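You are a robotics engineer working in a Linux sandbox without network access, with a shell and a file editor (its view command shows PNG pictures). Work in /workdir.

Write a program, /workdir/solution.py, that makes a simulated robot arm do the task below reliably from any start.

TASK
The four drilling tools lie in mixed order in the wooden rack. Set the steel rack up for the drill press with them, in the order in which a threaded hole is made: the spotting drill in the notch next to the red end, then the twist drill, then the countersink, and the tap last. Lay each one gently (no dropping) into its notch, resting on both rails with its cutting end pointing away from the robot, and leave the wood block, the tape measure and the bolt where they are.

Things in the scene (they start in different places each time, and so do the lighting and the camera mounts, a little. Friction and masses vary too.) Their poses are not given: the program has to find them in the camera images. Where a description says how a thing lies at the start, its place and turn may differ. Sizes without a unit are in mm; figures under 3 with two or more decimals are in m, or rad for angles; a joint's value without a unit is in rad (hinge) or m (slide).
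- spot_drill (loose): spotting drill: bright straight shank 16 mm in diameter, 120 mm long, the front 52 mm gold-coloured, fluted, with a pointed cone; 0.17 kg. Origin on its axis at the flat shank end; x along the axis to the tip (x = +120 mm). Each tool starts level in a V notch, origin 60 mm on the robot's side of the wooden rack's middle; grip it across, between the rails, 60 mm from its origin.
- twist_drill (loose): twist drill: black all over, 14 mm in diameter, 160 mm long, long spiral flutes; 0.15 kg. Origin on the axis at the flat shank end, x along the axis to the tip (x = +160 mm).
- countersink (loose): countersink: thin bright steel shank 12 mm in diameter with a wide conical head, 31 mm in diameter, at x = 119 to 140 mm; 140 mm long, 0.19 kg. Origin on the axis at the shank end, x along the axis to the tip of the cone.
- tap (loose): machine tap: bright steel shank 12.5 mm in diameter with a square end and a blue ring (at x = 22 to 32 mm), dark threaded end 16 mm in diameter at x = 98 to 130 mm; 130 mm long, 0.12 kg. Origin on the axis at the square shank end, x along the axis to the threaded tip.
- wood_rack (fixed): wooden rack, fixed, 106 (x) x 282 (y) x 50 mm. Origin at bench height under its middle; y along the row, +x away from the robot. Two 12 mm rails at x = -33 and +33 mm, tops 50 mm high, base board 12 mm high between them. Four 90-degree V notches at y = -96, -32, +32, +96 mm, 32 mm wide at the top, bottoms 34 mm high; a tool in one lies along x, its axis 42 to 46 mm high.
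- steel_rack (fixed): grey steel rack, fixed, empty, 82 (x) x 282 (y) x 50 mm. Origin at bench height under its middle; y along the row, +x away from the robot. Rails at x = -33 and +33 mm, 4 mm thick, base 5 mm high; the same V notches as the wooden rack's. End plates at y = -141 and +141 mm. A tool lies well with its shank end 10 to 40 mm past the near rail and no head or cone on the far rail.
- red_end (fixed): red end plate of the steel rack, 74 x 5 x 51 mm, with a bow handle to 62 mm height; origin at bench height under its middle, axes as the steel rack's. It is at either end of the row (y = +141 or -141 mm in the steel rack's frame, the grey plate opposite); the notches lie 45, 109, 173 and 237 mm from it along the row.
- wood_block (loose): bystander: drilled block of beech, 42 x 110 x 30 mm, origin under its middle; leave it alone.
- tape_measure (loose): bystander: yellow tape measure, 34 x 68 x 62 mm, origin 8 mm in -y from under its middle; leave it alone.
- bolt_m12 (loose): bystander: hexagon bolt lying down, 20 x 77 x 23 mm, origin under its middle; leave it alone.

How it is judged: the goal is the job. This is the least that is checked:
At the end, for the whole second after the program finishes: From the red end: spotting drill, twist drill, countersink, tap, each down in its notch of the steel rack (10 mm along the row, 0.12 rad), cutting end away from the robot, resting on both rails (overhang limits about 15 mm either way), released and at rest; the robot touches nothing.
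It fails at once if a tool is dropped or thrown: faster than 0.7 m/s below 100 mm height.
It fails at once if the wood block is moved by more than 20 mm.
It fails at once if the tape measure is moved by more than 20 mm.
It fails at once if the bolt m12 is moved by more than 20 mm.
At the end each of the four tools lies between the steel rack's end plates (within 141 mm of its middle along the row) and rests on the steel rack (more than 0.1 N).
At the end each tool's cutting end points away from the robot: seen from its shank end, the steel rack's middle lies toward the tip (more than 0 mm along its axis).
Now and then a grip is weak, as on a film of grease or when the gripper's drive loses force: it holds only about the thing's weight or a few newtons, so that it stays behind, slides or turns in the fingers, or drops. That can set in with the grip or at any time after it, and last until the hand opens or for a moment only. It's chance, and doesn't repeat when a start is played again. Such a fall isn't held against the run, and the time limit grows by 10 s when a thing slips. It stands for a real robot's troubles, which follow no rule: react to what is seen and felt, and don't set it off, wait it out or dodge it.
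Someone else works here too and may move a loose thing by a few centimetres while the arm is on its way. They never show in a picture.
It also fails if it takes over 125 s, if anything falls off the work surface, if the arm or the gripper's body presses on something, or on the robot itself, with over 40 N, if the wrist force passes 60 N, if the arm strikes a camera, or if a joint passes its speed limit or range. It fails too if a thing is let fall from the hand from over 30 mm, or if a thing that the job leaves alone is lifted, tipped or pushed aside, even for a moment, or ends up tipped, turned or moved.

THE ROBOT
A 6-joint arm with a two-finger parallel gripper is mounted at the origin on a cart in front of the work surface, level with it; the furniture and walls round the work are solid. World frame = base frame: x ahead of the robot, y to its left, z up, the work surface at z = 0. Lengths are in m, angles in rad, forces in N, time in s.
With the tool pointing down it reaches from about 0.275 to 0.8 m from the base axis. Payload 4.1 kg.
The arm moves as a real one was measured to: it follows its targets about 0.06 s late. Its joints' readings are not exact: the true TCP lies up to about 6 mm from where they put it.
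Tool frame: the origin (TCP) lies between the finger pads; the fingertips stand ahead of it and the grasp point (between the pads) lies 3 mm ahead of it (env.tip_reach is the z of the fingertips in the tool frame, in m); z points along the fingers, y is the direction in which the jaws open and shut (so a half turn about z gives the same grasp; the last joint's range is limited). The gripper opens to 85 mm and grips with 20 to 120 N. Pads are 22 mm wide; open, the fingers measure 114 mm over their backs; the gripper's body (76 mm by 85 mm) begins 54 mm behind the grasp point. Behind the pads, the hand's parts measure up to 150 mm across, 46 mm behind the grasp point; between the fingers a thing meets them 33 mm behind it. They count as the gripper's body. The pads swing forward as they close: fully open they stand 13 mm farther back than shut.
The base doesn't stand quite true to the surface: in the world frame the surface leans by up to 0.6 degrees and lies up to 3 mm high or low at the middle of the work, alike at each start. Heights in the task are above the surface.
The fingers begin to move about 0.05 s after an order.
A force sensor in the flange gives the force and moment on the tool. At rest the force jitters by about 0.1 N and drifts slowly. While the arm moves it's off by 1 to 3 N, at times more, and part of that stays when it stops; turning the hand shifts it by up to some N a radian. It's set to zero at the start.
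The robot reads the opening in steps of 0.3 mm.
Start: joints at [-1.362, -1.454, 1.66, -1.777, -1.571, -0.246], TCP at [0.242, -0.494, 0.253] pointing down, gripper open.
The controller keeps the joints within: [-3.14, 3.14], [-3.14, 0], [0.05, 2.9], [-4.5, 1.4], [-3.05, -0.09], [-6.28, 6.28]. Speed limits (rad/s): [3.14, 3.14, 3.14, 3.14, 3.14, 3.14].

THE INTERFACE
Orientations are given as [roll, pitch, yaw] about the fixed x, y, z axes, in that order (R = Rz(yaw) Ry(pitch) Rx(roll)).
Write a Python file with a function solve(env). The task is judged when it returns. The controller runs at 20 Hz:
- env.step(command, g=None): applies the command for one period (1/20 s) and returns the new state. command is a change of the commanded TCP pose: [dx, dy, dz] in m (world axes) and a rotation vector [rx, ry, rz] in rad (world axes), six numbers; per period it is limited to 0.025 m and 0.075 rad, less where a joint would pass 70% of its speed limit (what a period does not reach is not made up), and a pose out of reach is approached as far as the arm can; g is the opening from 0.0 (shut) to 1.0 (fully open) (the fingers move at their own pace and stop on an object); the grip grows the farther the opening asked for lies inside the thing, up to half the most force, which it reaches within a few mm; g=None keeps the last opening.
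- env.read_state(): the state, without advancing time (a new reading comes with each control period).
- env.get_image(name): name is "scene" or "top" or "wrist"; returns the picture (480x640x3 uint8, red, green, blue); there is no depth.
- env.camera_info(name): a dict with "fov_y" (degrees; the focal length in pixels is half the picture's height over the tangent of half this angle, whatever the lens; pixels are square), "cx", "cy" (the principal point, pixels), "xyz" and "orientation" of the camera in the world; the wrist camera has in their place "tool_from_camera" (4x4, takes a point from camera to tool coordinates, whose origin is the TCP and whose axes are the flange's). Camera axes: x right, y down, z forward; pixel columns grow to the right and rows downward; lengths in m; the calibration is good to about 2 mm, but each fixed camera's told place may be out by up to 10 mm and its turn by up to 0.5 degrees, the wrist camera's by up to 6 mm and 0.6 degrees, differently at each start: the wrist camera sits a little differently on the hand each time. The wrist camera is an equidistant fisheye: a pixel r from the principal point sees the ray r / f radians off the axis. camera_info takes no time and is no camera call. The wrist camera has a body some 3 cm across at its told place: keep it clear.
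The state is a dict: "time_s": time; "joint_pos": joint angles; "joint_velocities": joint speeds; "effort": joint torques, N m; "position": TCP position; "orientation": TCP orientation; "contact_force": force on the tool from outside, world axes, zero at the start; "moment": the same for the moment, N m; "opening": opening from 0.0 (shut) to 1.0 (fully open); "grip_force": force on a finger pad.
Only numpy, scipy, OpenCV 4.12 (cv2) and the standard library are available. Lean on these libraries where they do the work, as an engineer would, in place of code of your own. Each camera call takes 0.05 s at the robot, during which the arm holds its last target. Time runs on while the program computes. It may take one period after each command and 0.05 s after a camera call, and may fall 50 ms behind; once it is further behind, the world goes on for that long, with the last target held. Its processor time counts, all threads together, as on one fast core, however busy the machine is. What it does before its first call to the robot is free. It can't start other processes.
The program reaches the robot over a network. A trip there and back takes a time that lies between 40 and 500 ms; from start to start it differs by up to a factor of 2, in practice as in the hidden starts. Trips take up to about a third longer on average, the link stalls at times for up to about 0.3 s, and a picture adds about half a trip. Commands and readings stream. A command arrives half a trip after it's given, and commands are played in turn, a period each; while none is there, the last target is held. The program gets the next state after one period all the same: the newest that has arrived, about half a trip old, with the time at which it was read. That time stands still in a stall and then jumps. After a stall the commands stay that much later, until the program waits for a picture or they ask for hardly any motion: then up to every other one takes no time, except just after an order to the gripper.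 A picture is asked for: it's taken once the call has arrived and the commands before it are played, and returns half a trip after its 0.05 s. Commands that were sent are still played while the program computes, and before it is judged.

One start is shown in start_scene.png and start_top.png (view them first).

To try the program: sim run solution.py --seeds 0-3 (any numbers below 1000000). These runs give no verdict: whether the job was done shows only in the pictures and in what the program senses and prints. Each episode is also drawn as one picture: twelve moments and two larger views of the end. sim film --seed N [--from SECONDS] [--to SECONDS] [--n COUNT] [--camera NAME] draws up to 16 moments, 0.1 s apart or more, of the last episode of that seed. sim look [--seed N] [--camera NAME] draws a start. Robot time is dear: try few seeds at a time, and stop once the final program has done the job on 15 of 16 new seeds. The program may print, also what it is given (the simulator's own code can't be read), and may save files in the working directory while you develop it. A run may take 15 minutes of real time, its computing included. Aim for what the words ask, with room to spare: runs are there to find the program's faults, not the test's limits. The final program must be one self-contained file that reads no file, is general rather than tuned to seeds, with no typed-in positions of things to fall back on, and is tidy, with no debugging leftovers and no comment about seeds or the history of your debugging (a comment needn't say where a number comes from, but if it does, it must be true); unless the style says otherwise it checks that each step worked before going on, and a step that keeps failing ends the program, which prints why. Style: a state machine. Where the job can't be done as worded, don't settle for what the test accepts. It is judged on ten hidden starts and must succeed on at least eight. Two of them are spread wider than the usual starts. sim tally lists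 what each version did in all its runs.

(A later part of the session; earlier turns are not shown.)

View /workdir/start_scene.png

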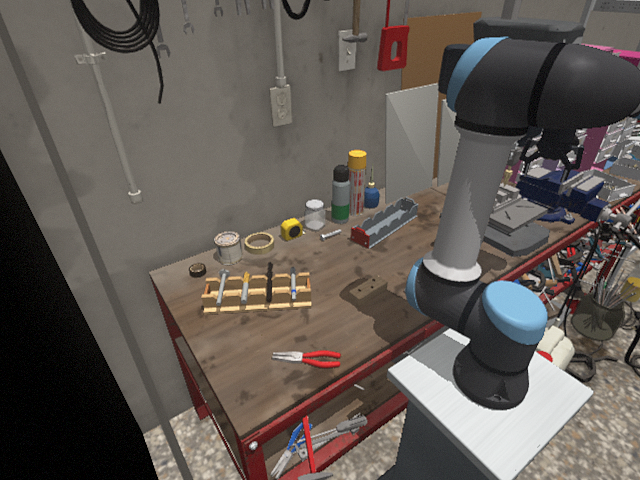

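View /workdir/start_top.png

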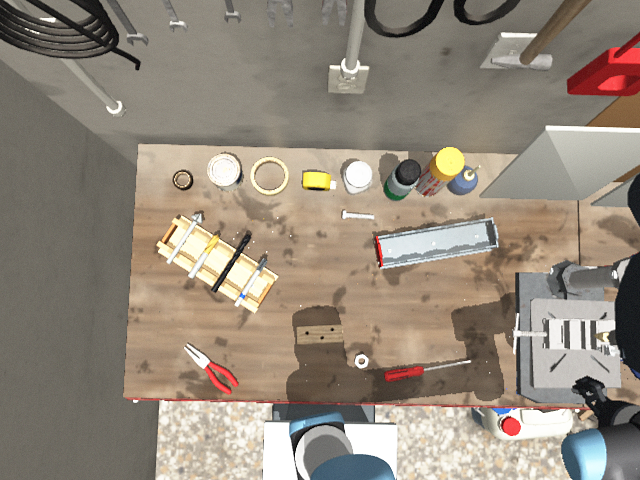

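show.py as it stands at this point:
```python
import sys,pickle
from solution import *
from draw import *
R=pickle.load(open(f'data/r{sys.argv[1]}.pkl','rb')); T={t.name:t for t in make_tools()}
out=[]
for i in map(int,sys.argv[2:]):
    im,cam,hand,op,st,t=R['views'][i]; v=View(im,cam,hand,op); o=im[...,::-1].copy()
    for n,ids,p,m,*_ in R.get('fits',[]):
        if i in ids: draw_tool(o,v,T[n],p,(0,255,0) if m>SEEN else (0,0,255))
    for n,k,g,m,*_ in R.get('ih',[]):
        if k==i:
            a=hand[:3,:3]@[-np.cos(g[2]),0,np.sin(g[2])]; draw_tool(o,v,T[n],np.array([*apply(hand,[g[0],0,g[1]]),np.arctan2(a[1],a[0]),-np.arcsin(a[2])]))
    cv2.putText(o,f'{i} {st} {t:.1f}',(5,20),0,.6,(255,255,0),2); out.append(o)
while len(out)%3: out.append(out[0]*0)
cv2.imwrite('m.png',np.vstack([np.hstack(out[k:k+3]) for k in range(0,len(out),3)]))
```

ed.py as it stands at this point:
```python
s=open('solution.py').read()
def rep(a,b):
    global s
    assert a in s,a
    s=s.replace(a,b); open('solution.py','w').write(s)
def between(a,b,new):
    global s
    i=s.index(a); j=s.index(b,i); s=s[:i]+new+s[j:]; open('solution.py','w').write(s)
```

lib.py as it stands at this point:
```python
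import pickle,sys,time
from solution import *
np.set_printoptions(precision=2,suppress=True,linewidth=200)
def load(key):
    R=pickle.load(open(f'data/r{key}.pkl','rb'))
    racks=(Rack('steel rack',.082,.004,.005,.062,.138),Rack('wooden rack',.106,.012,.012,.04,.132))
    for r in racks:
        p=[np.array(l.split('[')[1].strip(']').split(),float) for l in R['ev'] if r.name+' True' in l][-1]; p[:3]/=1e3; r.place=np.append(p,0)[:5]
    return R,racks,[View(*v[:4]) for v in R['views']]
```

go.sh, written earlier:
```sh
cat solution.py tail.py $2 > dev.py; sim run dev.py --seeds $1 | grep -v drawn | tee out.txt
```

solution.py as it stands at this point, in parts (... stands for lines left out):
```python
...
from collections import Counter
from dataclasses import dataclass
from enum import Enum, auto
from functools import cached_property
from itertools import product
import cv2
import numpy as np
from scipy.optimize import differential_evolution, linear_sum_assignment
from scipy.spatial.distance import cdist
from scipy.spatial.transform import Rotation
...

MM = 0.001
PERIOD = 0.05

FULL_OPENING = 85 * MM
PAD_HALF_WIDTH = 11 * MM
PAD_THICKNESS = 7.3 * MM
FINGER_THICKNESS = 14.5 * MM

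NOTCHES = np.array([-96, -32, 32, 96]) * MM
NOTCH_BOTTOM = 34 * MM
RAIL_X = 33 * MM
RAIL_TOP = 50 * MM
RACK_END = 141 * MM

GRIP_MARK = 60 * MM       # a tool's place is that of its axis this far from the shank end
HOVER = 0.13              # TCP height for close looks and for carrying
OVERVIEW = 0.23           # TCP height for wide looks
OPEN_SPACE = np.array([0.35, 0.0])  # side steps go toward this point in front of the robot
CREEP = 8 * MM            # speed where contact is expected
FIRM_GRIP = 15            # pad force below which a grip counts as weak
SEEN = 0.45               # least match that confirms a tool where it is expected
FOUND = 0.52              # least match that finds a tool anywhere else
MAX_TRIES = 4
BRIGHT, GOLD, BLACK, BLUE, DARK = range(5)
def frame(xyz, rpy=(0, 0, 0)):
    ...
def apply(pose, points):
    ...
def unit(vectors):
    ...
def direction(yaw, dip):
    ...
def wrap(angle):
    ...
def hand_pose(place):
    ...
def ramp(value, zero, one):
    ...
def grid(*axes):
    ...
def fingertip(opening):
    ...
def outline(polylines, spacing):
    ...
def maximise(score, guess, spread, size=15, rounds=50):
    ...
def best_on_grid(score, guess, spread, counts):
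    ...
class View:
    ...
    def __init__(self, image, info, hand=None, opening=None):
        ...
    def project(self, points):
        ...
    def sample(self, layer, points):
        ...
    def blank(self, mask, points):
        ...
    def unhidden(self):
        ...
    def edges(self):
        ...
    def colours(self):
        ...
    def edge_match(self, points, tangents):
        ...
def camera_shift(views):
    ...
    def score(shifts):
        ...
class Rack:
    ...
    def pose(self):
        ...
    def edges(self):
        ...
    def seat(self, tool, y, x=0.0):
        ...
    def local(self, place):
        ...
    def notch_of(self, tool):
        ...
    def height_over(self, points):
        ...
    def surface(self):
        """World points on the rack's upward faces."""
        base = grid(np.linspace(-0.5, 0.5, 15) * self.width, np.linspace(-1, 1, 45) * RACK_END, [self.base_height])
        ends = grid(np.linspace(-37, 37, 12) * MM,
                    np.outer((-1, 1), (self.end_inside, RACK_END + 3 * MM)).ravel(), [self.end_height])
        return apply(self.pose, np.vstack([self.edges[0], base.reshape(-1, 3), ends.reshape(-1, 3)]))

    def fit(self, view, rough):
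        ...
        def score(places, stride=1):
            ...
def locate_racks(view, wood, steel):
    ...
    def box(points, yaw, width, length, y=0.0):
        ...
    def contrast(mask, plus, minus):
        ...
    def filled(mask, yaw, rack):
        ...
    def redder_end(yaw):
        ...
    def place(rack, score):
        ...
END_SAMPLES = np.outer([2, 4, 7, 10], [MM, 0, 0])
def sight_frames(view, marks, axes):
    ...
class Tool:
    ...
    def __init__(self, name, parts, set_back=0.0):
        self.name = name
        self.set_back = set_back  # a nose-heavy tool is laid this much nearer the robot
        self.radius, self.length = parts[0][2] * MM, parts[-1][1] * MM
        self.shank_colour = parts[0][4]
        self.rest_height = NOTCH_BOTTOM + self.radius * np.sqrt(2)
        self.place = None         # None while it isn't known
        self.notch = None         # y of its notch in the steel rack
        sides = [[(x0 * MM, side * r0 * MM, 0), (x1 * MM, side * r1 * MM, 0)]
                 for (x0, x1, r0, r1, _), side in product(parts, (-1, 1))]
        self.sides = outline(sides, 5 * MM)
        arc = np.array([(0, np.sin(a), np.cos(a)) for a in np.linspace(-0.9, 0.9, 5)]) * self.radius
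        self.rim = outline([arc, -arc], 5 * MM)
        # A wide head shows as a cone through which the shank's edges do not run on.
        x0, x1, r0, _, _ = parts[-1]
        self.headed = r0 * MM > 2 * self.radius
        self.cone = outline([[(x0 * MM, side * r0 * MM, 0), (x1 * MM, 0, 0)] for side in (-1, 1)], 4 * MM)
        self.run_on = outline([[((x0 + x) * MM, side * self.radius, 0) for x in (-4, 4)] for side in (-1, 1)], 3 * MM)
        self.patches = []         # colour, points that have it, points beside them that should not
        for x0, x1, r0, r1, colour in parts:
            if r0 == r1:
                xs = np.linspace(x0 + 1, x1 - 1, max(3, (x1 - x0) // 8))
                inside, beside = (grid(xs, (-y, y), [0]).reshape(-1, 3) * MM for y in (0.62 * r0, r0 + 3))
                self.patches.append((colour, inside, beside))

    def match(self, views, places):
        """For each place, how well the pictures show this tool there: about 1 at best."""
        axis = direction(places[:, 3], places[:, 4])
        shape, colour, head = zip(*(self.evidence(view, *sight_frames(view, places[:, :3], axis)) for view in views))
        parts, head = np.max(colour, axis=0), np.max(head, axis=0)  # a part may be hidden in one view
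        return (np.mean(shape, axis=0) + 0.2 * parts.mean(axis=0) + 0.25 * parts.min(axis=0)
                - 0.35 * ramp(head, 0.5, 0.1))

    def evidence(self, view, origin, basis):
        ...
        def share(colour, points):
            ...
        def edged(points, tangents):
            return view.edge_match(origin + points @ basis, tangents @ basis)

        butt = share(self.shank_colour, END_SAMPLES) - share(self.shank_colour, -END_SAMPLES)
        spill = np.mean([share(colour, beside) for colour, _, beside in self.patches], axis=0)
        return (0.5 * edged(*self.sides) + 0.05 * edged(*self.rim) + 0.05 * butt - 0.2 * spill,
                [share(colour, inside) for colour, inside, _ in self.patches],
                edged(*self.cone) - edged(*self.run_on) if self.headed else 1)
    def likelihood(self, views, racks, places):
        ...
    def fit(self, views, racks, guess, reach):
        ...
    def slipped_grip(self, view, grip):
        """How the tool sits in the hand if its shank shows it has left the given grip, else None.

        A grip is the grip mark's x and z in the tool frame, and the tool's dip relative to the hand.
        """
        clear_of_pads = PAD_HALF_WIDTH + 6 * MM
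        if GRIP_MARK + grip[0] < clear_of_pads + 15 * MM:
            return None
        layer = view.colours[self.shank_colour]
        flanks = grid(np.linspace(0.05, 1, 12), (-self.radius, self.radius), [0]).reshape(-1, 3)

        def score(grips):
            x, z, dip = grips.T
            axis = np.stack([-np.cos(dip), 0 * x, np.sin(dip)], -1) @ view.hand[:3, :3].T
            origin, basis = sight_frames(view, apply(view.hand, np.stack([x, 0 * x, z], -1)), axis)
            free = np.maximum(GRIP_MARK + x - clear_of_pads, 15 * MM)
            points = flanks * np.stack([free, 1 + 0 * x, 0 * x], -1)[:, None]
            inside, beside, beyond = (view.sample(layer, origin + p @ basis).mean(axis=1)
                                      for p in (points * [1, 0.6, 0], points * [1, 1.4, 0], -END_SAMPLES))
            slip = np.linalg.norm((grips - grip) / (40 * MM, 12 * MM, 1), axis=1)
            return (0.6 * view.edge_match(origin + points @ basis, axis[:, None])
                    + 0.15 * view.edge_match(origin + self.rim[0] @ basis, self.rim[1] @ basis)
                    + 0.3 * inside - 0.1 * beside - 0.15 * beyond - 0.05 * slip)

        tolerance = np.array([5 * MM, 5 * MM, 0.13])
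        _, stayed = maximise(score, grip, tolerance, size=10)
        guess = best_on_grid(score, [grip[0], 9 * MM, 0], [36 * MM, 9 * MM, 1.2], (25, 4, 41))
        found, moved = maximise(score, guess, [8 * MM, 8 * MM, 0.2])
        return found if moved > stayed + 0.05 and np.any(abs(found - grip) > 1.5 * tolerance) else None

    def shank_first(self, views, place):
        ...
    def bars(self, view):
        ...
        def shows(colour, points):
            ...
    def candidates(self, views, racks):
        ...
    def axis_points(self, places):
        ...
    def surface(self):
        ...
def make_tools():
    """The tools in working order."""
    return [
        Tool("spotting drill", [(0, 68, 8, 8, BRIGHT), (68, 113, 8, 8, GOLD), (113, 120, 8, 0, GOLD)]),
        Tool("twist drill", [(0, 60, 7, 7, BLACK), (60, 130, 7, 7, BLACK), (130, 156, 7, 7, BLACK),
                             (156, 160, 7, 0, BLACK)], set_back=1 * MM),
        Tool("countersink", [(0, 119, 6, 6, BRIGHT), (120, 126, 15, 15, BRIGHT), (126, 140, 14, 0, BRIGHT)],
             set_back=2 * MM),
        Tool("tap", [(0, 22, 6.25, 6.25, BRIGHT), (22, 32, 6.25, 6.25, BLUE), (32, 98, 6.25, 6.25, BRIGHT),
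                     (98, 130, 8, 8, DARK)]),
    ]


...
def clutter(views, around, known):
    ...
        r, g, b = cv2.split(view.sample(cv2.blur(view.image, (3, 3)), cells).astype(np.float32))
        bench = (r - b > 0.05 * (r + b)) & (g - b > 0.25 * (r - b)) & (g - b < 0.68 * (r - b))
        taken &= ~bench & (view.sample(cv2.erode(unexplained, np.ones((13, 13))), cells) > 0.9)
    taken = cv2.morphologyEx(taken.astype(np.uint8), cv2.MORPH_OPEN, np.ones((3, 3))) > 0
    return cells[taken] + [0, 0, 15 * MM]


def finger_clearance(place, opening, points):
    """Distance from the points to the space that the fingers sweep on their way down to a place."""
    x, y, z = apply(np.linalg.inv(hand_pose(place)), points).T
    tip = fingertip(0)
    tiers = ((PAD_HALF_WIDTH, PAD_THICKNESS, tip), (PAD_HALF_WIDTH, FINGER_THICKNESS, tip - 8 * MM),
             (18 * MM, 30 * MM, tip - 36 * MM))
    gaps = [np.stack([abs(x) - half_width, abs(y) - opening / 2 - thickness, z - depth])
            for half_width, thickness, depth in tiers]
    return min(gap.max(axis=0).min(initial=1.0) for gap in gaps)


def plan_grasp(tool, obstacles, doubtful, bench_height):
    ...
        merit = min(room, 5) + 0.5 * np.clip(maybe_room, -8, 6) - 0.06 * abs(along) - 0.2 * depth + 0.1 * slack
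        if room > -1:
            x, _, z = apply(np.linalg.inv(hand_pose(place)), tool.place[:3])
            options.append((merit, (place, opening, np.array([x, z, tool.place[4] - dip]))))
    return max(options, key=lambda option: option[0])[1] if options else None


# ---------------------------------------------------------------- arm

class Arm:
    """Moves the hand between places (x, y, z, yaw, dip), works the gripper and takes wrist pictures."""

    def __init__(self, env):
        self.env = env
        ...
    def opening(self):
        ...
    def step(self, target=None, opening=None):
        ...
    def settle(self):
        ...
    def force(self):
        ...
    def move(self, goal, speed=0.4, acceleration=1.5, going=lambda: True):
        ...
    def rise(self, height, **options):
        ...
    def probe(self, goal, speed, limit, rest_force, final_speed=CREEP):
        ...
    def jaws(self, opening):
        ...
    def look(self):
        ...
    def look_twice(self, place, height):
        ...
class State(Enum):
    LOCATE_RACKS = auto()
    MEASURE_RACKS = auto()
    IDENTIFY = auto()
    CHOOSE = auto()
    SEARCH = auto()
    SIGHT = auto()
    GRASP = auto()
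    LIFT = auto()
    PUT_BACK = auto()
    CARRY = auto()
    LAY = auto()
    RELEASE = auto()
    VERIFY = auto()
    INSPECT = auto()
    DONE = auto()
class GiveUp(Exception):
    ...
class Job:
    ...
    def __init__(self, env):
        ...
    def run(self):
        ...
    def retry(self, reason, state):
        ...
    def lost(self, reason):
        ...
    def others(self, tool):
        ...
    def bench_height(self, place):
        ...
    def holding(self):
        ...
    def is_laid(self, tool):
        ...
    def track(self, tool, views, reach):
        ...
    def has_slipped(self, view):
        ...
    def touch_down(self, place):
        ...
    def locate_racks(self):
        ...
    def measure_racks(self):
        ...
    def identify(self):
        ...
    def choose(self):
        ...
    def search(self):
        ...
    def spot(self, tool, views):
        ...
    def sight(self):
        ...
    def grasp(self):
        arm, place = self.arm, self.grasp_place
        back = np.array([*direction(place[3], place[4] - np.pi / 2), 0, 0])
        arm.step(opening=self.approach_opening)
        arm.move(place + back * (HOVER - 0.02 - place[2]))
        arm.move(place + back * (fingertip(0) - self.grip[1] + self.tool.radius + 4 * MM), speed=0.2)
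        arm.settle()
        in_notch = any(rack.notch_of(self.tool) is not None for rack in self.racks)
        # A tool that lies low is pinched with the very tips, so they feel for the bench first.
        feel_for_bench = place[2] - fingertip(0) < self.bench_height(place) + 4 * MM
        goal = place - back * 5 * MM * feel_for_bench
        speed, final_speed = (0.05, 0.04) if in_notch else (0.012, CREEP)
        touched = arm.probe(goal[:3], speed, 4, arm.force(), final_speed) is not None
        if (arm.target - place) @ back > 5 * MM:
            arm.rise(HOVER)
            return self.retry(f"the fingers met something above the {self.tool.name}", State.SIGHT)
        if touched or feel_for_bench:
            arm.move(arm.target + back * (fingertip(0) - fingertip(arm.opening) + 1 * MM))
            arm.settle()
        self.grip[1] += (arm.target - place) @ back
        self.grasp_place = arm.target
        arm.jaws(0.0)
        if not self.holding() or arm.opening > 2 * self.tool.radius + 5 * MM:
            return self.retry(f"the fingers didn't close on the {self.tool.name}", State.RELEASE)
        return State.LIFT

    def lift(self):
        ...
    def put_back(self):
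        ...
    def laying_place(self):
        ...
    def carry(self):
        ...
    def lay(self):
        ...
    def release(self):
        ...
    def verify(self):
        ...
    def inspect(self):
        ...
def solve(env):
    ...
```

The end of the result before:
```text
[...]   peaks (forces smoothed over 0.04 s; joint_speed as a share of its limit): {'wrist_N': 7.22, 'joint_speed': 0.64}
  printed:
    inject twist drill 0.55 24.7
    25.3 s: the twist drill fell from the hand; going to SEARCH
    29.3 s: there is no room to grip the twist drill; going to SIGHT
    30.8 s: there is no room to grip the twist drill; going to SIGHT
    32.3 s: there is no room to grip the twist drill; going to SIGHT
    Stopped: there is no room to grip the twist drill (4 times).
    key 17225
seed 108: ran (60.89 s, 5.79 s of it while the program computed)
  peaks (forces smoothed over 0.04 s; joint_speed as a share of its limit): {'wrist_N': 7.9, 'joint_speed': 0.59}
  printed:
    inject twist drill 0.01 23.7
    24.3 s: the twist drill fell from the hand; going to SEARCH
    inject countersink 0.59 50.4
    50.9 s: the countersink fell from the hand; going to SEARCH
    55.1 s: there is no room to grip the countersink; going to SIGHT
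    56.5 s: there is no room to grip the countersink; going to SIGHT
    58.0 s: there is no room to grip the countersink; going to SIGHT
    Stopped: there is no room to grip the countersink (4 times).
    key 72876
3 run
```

```bash
cd /workdir; for k in 17225 72876; do grep -e fit -e plan data/r$k.txt | tail -12|cut -c1-150; grep 'rack True' data/r$k.txt | tail -2; done; python3 - <<'E'
import subprocess,pickle,cv2,numpy as np
o=[]
for k in (17225,72876):
    n=len(pickle.load(open(f'data/r{k}.pkl','rb'))['views']); subprocess.run(f'python3 show.py {k} {n-9} {n-2} {n-1}',shell=True); o.append(cv2.imread('m.png'))
cv2.imwrite('m.png',np.vstack(o))
E
```

View /workdir/m.png

```text
    fit twist drill [13, 14] [495.616 119.282   1.141  -0.249  -0.009] d [-0.721  0.586 -2.859  0.013 -0.009] 0.97
    fit twist drill [13, 14] [495.576 119.247   1.489  -0.247  -0.003] d [ 5.122 -1.176 -2.511  0.015 -0.003] 0.97
    fit twist drill [13, 14] [532.191 110.324   0.281   2.898  -0.013] d [-0.138 -0.379 -3.719  0.018 -0.013] 0.93
    fit twist drill [13, 14] [532.21  110.234   0.493   2.899  -0.017] d [-7.33   2.002 -3.507  0.019 -0.017] 0.93
    fit twist drill [15, 16] [495.445 120.039   1.584  -0.251  -0.004] d [-0.171  0.757  0.443 -0.002  0.004] 0.94
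    plan 0 None
    fit twist drill [17, 18] [495.251 119.943   2.603  -0.249  -0.003] d [-0.194 -0.096  1.019  0.002  0.002] 0.94
    plan 0 None
    fit twist drill [19, 20] [495.327 120.022   2.031  -0.25   -0.008] d [ 0.076  0.079 -0.572 -0.001 -0.005] 0.94
    plan 0 None
    fit twist drill [21, 22] [495.366 119.956   2.293  -0.249  -0.004] d [ 0.039 -0.065  0.262  0.001  0.003] 0.94
    plan 0 None
    rack steel rack True [496.884 280.071  -4.729   0.025   0.001]
    rack wooden rack True [496.777 -90.695  -6.08   -0.167  -0.002]
    fit countersink [29, 30] [551.378  15.349   5.093  -0.082  -0.126] d [ 1.439 -0.886 -7.907  0.006 -0.126] 0.88
    fit countersink [29, 30] [551.356  15.337   6.359  -0.078  -0.108] d [  6.985   4.487 -20.747  -0.085  -0.169] 0.88
    fit countersink [29, 30] [ 748.283 -239.102    9.907    2.304   -0.156] d [ 5.457  4.485 -6.968  0.023 -0.094] 0.54
    fit countersink [29, 30] [ 589.153 -110.759   29.679   -1.172    0.387] d [ 1.606 -2.305 -5.529  0.005 -0.047] 0.46
    fit countersink [31, 32] [551.335  14.99    5.665  -0.088  -0.132] d [-0.043 -0.359  0.572 -0.006 -0.006] 0.88
    plan 6 None
    fit countersink [33, 34] [551.334  15.1     5.532  -0.086  -0.128] d [-0.001  0.11  -0.133  0.002  0.004] 0.87
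    plan 0 None
    fit countersink [35, 36] [551.204  14.827   6.796  -0.082  -0.112] d [-0.13  -0.272  1.263  0.004  0.017] 0.87
    plan 6 None
    fit countersink [37, 38] [551.291  14.97    6.148  -0.084  -0.116] d [ 0.088  0.143 -0.648 -0.002 -0.004] 0.88
    plan 6 None
    rack steel rack True [ 584.91  -141.578   -6.382    0.337    0.006]
    rack wooden rack True [536.996 266.148  -3.592  -0.162   0.009]
```

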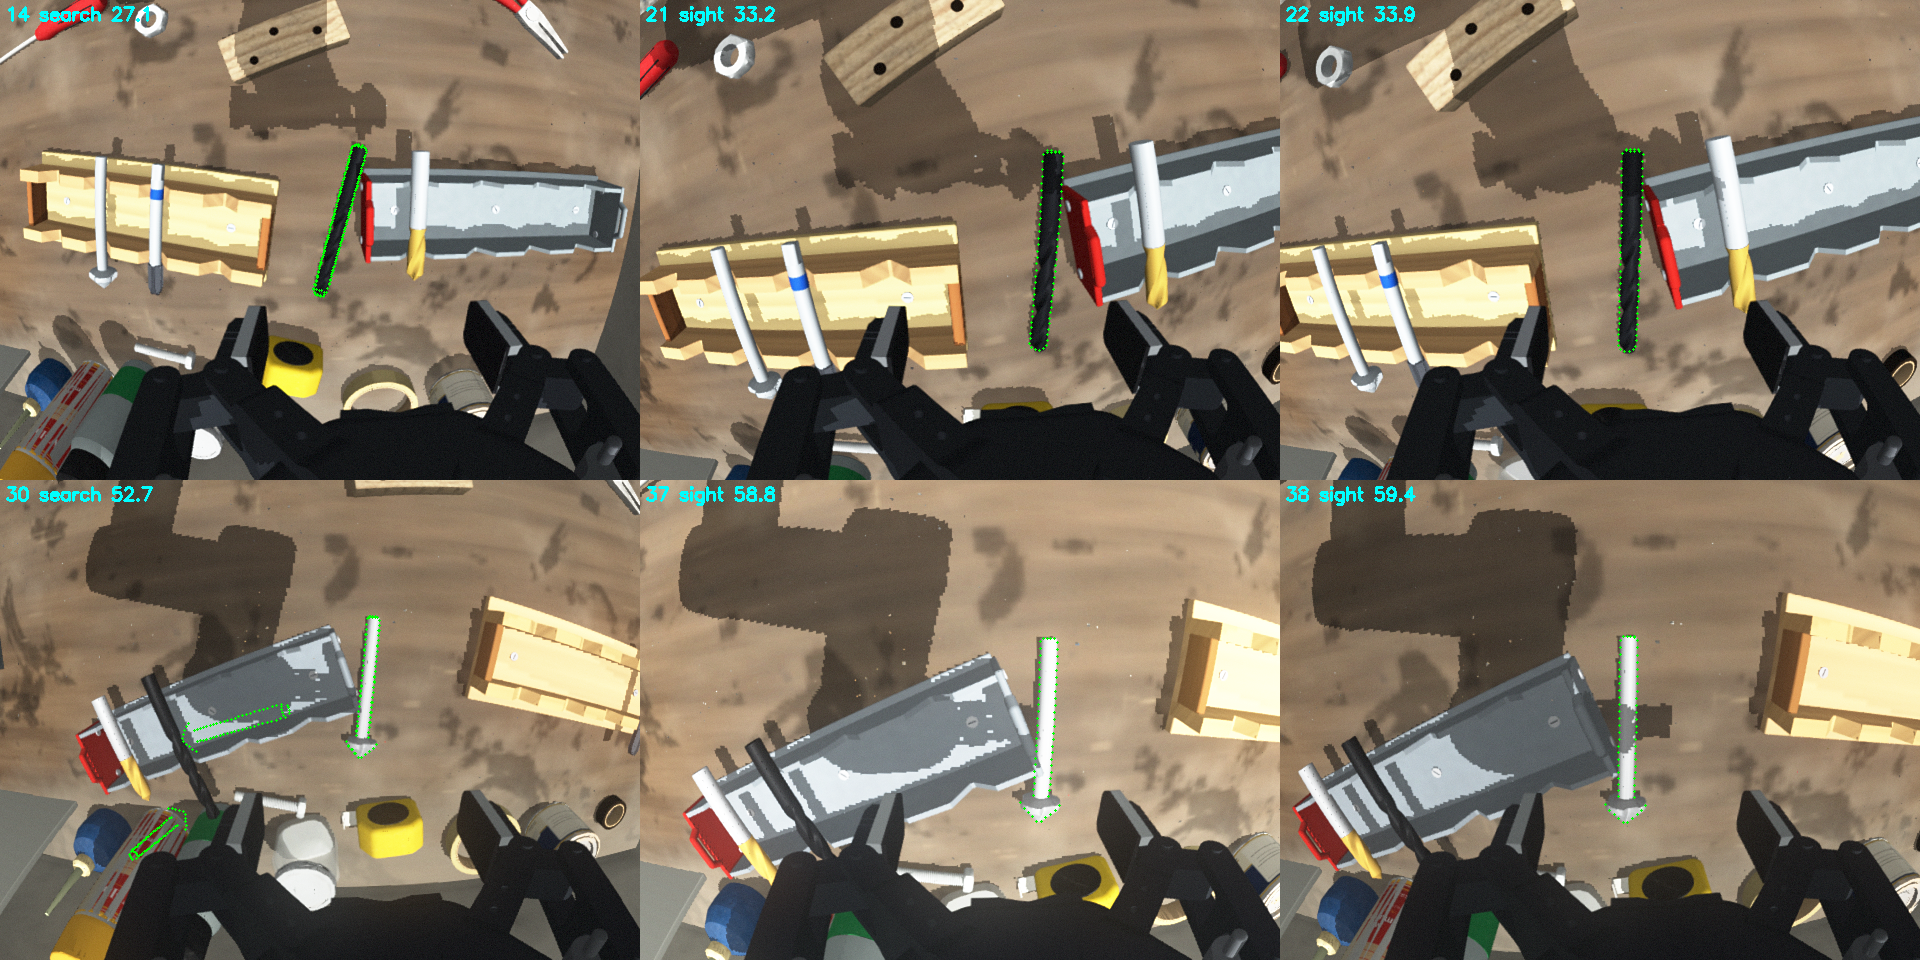

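```bash
cd /workdir; python3 - <<'E'
from ed import *
rep("edged(*self.cone) - edged(*self.run_on) if","edged(*self.cone) - np.maximum(edged(*self.run_on), 0) if")
rep("ramp(head, 0.5, 0.1)","ramp(head, 0.4, 0.1)")
rep('''        return apply(self.pose, np.vstack([self.edges[0]''','''        ends[abs(ends[..., 0]) > 25 * MM, 2] = min(self.end_height, RAIL_TOP + MM)  # beside the handle
        return apply(self.pose, np.vstack([self.edges[0]''')
between("def finger_clearance","# ---------------------------------------------------------------- arm",'''def hand_clearance(pose, openings, points):
    """Per opening, the distance from the points to the space the hand sweeps on its way down to a pose."""
    x, y, z = ((points - pose[:3, 3]) @ pose[:3, :3] / MM).T
    gap = np.asarray(openings)[:, None] / 2 / MM
    # Boxes from the pads up to the body, in mm: half size in x, half size in y, start behind the fingertips.
    tiers = ((11, gap + 7.5, 0), (9, gap + 14.5, 8), (20, gap + 14.5, 38), (14, gap + 32.5, 43),
             (14, gap + 42, 58), (14, 66, 74), (38, 43, 72))
    distances = [np.maximum(np.maximum(abs(x) - half_x, z - fingertip(0) / MM + behind), abs(y) - half_y)
                 for half_x, half_y, behind in tiers]
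    return np.min(distances, axis=(0, 2), initial=100) * MM


def plan_grasp(tool, obstacles, doubtful, bench_height):
    """The grasp with most room for the hand: (hand place, opening, grip), or None if none is clear.

    It is at the grip mark if possible, else where the fingers will still miss the steel rack's rails.
    """
    mark, yaw, axis = tool.place[:3], tool.place[3], direction(*tool.place[3:])
    obstacles = obstacles[np.linalg.norm(obstacles - mark, axis=1) < 0.16]
    slacks = np.array([22, 14, 9, 6])
    openings = 2 * tool.radius + slacks * MM
    stations = np.array([0, -7, 7, -14, 14, -20, 20, -48, -52, -56, 47, 54, 62, 72, 82, 92]) * MM
    options = []
    for along, depth, lean in product(stations[stations <= tool.last_grip], (3 * MM, 9 * MM, 15 * MM), (0, -0.3, 0.3)):
        dip = np.clip(tool.place[4] + lean, -0.4, 0.4)
        point = mark + along * axis
        headroom = max(point[2] - bench_height, tool.radius) - 1 * MM - PAD_HALF_WIDTH * abs(np.sin(dip))
        depth = max(depth, fingertip(0) - headroom / np.cos(dip))
        place = np.array([*(point - depth * direction(yaw, dip + np.pi / 2)), yaw, dip])
        pose = hand_pose(place)
        room, maybe_room = (hand_clearance(pose, openings, points) / MM for points in (obstacles, doubtful))
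        merits = (1.5 * np.minimum(room, 4) + 0.5 * np.clip(maybe_room, -8, 6) + 0.3 * np.minimum(slacks, 9)
                  + 0.1 * slacks - 0.05 * abs(along) / MM - 0.2 * depth / MM - 6 * abs(lean))
        x, _, z = (mark - place[:3]) @ pose[:3, :3]
        options += [(merit, (place, opening, np.array([x, z, tool.place[4] - dip])))
                    for merit, opening in zip(merits[room > -1], openings[room > -1])]
    return max(options, key=lambda option: option[0])[1] if options else None


''')
rep("FINGER_THICKNESS = 14.5 * MM\n","")
rep("        self.cone = outline","        self.last_grip = (parts[0][1] * MM - PAD_HALF_WIDTH if self.headed else self.length - 7 * MM) - GRIP_MARK\n        self.cone = outline")
rep("feel_for_bench = place[2] - fingertip(0) < self.bench_height(place) + 4 * MM","lowest = place[2] - fingertip(0) * np.cos(place[4]) - PAD_HALF_WIDTH * abs(np.sin(place[4]))\n        feel_for_bench = lowest < self.bench_height(place) + 4 * MM")
rep('''        arm.move(place + back * (fingertip(0) - self.grip[1] + self.tool.radius + 4 * MM), speed=0.2)
        arm.settle()
        in_notch = any(rack.notch_of(self.tool) is not None for rack in self.racks)
''','''        arm.move(place + back * (fingertip(0) + self.tool.radius), speed=0.2 if in_notch else 0.08)
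        arm.settle()
''')
rep('''        arm.step(opening=self.approach_opening)
''','''        in_notch = any(rack.notch_of(self.tool) is not None for rack in self.racks)
        arm.jaws(self.approach_opening)
''')
E
cat > t14.py <<'E'
from lib import *
from multiprocessing import Pool
D=[load(k) for k in (45510,39598,12415,8349,50022,54171)]
def f(h):
    T=Tool('c',[(0,h[0]-1,6,6,BRIGHT),(h[0],h[1],15,15,BRIGHT),(h[1],h[3],h[2],0,BRIGHT)]); o=[]
    for R,racks,V in D:
        for n,ids,p,m,g in R['fits']:
            if n=='countersink':
                q,m=T.fit([V[i] for i in ids],racks,g,.01); o.append([*((q-g)[[0,2]]*1e3),q[4]*100,m])
    return h,np.mean(o,0),np.std(o,0),np.min(o,0)[-1]
for r in Pool(4).map(f,[(120,126,14,140),(120,128,15,142),(122,130,15,144),(122,130,14,141),(124,132,14,146),(121,127,16,144),(123,129,16,146),(122,128,14,144)]): print(*r)
for key,n in((17225,1),(72876,2)):
    R,racks,V=load(key); T=make_tools()[n]; T.place=R['fits'][-1][2]; t=time.process_time()
    S=np.vstack([r.surface() for r in racks]);p=plan_grasp(T,S,np.empty((0,3)),racks[0].place[2]); print(p[0],p[1],p[2]*1e3,hand_clearance(hand_pose(p[0]),[p[1]],S)*1e3,time.process_time()-t)
E
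python3 t14.py
```

```text
(120, 126, 14, 140) [ 0.42  0.04 -7.03  0.78] [0.71 1.08 1.3  0.04] 0.7138334512710571
(120, 128, 15, 142) [ 0.39 -1.02 -3.38  0.77] [0.7  0.91 1.03 0.05] 0.6770236492156982
(122, 130, 15, 144) [ 0.21 -1.52 -0.9   0.78] [0.7  1.04 0.81 0.05] 0.6817086338996887
(122, 130, 14, 141) [ 0.33 -1.47 -3.34  0.79] [0.64 0.92 0.93 0.04] 0.7309685945510864
(124, 132, 14, 146) [-0.05 -1.89  0.8   0.77] [0.7  1.2  1.18 0.04] 0.7157585620880127
(121, 127, 16, 144) [ 0.36 -1.26 -2.57  0.76] [0.71 0.97 1.1  0.05] 0.6379106044769287
(123, 129, 16, 146) [ 0.12 -1.49 -0.32  0.76] [0.71 1.08 1.77 0.05] 0.6520708799362183
(122, 128, 14, 144) [ 0.36 -1.   -3.42  0.77] [0.62 1.05 1.12 0.04] 0.707918107509613
Traceback (most recent call last):
  File "/workdir/t14.py", line 14, in <module>
    S=np.vstack([r.surface() for r in racks]);p=plan_grasp(T,S,np.empty((0,3)),racks[0].place[2]); print(p[0],p[1],p[2]*1e3,hand_clearance(hand_pose(p[0]),[p[1]],S)*1e3,time.process_time()-t)
                                                ~~~~~~~~~~^^^^^^^^^^^^^^^^^^^^^^^^^^^^^^^^^^^^^^^
  File "/workdir/solution.py", line 578, in plan_grasp
    room, maybe_room = (hand_clearance(pose, openings, points) / MM for points in (obstacles, doubtful))
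    ^^^^^^^^^^^^^^^^
  File "/workdir/solution.py", line 578, in <genexpr>
    room, maybe_room = (hand_clearance(pose, openings, points) / MM for points in (obstacles, doubtful))
                        ~~~~~~~~~~~~~~^^^^^^^^^^^^^^^^^^^^^^^^
  File "/workdir/solution.py", line 557, in hand_clearance
    return np.min(distances, axis=(0, 2), initial=100) * MM
           ~~~~~~^^^^^^^^^^^^^^^^^^^^^^^^^^^^^^^^^^^^^
ValueError: setting an array element with a sequence. The requested array has an inhomogeneous shape after 1 dimensions. The detected shape was (7,) + inhomogeneous part.
```

```bash
cd /workdir; python3 - <<'E'
from ed import *
rep("np.min(distances, axis=(0, 2)","np.min(np.broadcast_arrays(*distances), axis=(0, 2)")
rep("(120, 126, 15, 15, BRIGHT), (126, 140, 14, 0, BRIGHT)","(122, 130, 15, 15, BRIGHT), (130, 141, 14, 0, BRIGHT)")
rep('''        if GRIP_MARK + grip[0] < clear_of_pads + 15 * MM:
            return None''','''        if not clear_of_pads + 15 * MM < GRIP_MARK + grip[0] < 110 * MM:
            return None  # the shank end is between the pads or out of the picture''')
E
sed -i '/^for r in Pool/d' t14.py; python3 t14.py && sh go.sh 107-108 inj.py
```

```text
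[ 0.56  0.1   0.02 -0.25 -0.  ] 0.036 [62.   15.75  0.  ] [5.21] 0.13153263000000015
[ 0.6   0.01  0.03 -0.08  0.18] 0.026000000000000002 [  44.9    28.89 -300.  ] [3.9] 0.10548261000000014
seed 107: ran (86.96 s, 5.53 s of it while the program computed)
  peaks (forces smoothed over 0.04 s; joint_speed as a share of its limit): {'wrist_N': 24.52, 'joint_speed': 0.64}
  printed:
    inject twist drill 0.55 26.1
    26.7 s: the twist drill fell from the hand; going to SEARCH
    inject tap 0.57 65.6
    66.2 s: the tap fell from the hand; going to SEARCH
    Done: the four tools lie in the steel rack in working order.
    key 17225
seed 108: ran (113.48 s, 7.97 s of it while the program computed)
  peaks (forces smoothed over 0.04 s; joint_speed as a share of its limit): {'wrist_N': 11.12, 'joint_speed': 0.59}
  printed:
    inject twist drill 0.01 24.6
    25.1 s: the twist drill fell from the hand; going to SEARCH
    inject countersink 0.59 52.3
    52.8 s: the countersink fell from the hand; going to SEARCH
    63.1 s: the countersink is slipping; going to PUT_BACK
    72.0 s: the fingers met something above the countersink; going to SIGHT
    78.7 s: the fingers didn't close on the countersink; going to RELEASE
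    Done: the four tools lie in the steel rack in working order.
    key 72876
2 run
```

```bash
cd /workdir; sed -n '/search twist/,/verify/p;/search tap/,/inspect/p' data/r17225.txt | grep -v -e 'rack True' -e choose| cut -c1-150; echo; sed -n '/search counter/,/sight tap/p' data/r72876.txt | grep -v -e 'rack True' -e choose| cut -c1-150
```

```text
26.7 search twist drill
    fit twist drill [13, 14] [536.946 115.258   1.234   2.973   0.016] d [ 0.655  0.608 -2.766  0.006  0.016] 0.94
    fit twist drill [13, 14] [500.39  121.373   1.285  -0.172  -0.02 ] d [ 0.089 -1.28  -2.715  0.002 -0.02 ] 0.97
    fit twist drill [13, 14] [500.495 121.342   1.453  -0.17   -0.016] d [ 5.804  1.34  -8.052 -0.001 -0.066] 0.97
    fit twist drill [13, 14] [536.938 115.254   1.328   2.973   0.014] d [-11.431   2.818  -2.672   0.006   0.014] 0.94
28.5 sight twist drill
    fit twist drill [15, 16] [500.527 121.943   1.837  -0.17   -0.018] d [ 0.032  0.601  0.384  0.    -0.002] 0.93
    plan 0 (array([561.346, 111.507,  18.887,  -0.17 ,  -0.018]), np.float64(0.036), array([62.   , 15.954,  0.   ]))
30.8 grasp twist drill
    jaws 36.1 0.0 F [-2.941  1.547  0.292]
    probe [-6.795  0.299 13.638] left 4.9 F [-10.815  -0.366  20.988]
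    jaws 11.1 58.8 F [-2.409  1.943  2.362]
36.8 lift twist drill
    inhand 17 None
37.4 carry twist drill
    inhand 18 None
39.3 lay twist drill
    inhand 19 None
    probe [-0.323  0.84   2.661] left 4.6 F [-1.106  0.677  4.862]
42.0 release twist drill
    jaws 27.7 0.0 F [-2.455  1.195 -0.153]
42.7 verify twist drill
66.2 search tap
    fit tap [32, 33] [496.627 177.341  54.21   -0.637   0.051] d [ 0.076 -0.679 -3.79  -0.026  0.051] 0.81
    fit tap [32, 33] [495.239 177.483  60.699  -0.621   0.154] d [-0.102 -0.982 -7.743 -0.16  -0.138] 0.77
    fit tap [32, 33] [491.569 178.701  67.084  -0.543   0.381] d [-2.708 -5.366  2.868 -0.16   0.031] 0.56
    fit tap [32, 33] [496.646 177.334  53.964  -0.639   0.048] d [ 1.315 -3.181 -9.652  0.136 -0.177] 0.81
68.0 sight tap
    fit tap [34, 35] [496.224 177.528  55.465  -0.623   0.068] d [-0.402  0.187  1.255  0.014  0.017] 0.69
    plan 0 (array([454.923, 207.218,  73.951,  -0.623,   0.068]), np.float64(0.0345), array([-52.,  15.,   0.]))
70.6 grasp tap
    jaws 34.8 0.0 F [-1.335  2.398 -0.025]
    probe None left -0.0 F [-0.101 -0.072  0.128]
    jaws 9.8 59.4 F [-2.51   2.743  1.595]
75.7 lift tap
    inhand 36 None
76.4 carry tap
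    inhand 37 None
78.2 lay tap
    inhand 38 None
    probe [-0.077 -1.604  2.762] left 6.6 F [-1.223 -2.484  4.914]
    probe [-0.626  2.09   2.647] left 6.4 F [-1.66   1.109  5.983]
80.9 release tap
    jaws 26.0 0.0 F [-2.467  1.475  0.031]
81.7 verify tap
    fit tap [39, 40] [495.816 376.435  39.066   0.024  -0.013] d [ 0.496 -0.862  0.186  0.003 -0.013] 0.76
83.1 inspect tap

52.8 search countersink
    fit countersink [29, 30] [551.749  15.366   3.723  -0.078  -0.077] d [ 1.822 -0.829 -9.277  0.009 -0.077] 0.89
    fit countersink [29, 30] [551.758  15.31    3.961  -0.077  -0.068] d [ 13.44   -0.667 -16.746   0.029   0.055] 0.89
    fit countersink [29, 30] [551.721  15.299   4.218  -0.078  -0.078] d [-0.534  5.953  0.218 -0.078 -0.078] 0.89
    fit countersink [29, 30] [577.767 -93.44   75.074  -1.323   0.474] d [ 2.224 -6.347 19.63  -0.067  0.288] 0.43
54.5 sight countersink
    fit countersink [31, 32] [551.67   15.185   4.029  -0.081  -0.097] d [-0.051 -0.115 -0.189 -0.003 -0.019] 0.89
    plan 8 (array([601.307,  11.142,  23.276,  -0.081,   0.203]), np.float64(0.026000000000000002), array([44.901, 28.889, -0.3  ]))
56.9 grasp countersink
    jaws 27.0 0.0 F [ 0.369 -2.766 -0.454]
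    probe None left 0.0 F [-0.081 -0.093 -0.339]
    jaws 9.4 59.1 F [-0.072 -3.129  2.028]
62.6 lift countersink
    inhand 33 None
!! the countersink is slipping
63.1 put_back countersink
    probe None left -0.0 F [-0.598 -0.181 -1.163]
65.0 release countersink
    jaws 25.3 0.0 F [ 0.088 -3.185  0.134]
65.8 verify countersink
    fit countersink [34, 35] [553.917  16.209   4.671  -0.081  -0.093] d [2.248 1.025 0.642 0.    0.004] 0.89
67.2 sight countersink
    fit countersink [36, 37] [554.017  16.083   5.139  -0.08   -0.08 ] d [ 0.1   -0.127  0.469  0.001  0.013] 0.89
    plan 18 (array([602.856,  12.187,  18.499,  -0.08 ,   0.22 ]), np.float64(0.026000000000000002), array([44.901, 23.724, -0.3  ]))
68.6 grasp countersink
    jaws 27.0 0.0 F [ 0.263 -2.938 -0.768]
    probe [-0.179 -1.612  4.009] left 25.9 F [-1.088 -0.439  2.773]
!! the fingers met something above the countersink
72.0 sight countersink
    fit countersink [38, 39] [554.554  15.303   4.771  -0.071  -0.089] d [ 0.537 -0.78  -0.368  0.009 -0.009] 0.9
    plan 20 (array([603.286,  11.86 ,  18.447,  -0.071,   0.211]), np.float64(0.026000000000000002), array([44.901, 23.615, -0.3  ]))
73.4 grasp countersink
    jaws 27.0 0.0 F [ 0.299 -2.821 -0.277]
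    probe [-0.984  0.156  4.79 ] left 6.5 F [-1.995 -0.12   8.954]
    jaws 26.0 0.0 F [ 0.216 -2.292 -0.348]
!! the fingers didn't close on the countersink
78.7 release countersink
    jaws 25.6 0.0 F [ 0.099 -1.817 -0.19 ]
79.8 verify countersink
    fit countersink [40, 41] [557.375  16.965   4.095  -0.057  -0.098] d [ 2.822  1.662 -0.676  0.013 -0.009] 0.91
81.5 sight countersink
    fit countersink [42, 43] [557.066  16.693   5.391  -0.054  -0.077] d [-0.309 -0.273  1.296  0.003  0.02 ] 0.89
    plan 21 (array([606.   ,  14.043,  18.515,  -0.054,   0.223]), np.float64(0.034), array([44.901, 23.616, -0.3  ]))
83.0 grasp countersink
    jaws 34.1 0.0 F [ 1.094 -2.72  -0.354]
    probe [-0.409  0.006  5.928] left 5.8 F [-1.735  0.154 10.054]
    jaws 9.4 60.1 F [ 0.65  -2.895  1.274]
88.6 lift countersink
    inhand 44 None
89.2 carry countersink
    inhand 45 None
91.0 lay countersink
    inhand 46 None
    probe [ 0.197 -1.739  2.203] left 4.9 F [ 0.737 -2.545  3.515]
    probe [-0.557 -0.16   4.347] left 4.2 F [-1.105  0.213  7.562]
94.2 release countersink
    jaws 26.0 0.0 F [ 0.938 -2.263 -0.682]
94.9 verify countersink
    fit countersink [47, 48] [ 577.511 -110.408   36.323    0.336   -0.037] d [ 6.458  0.98   0.148  0.001 -0.037] 0.74
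96.4 sight tap
```

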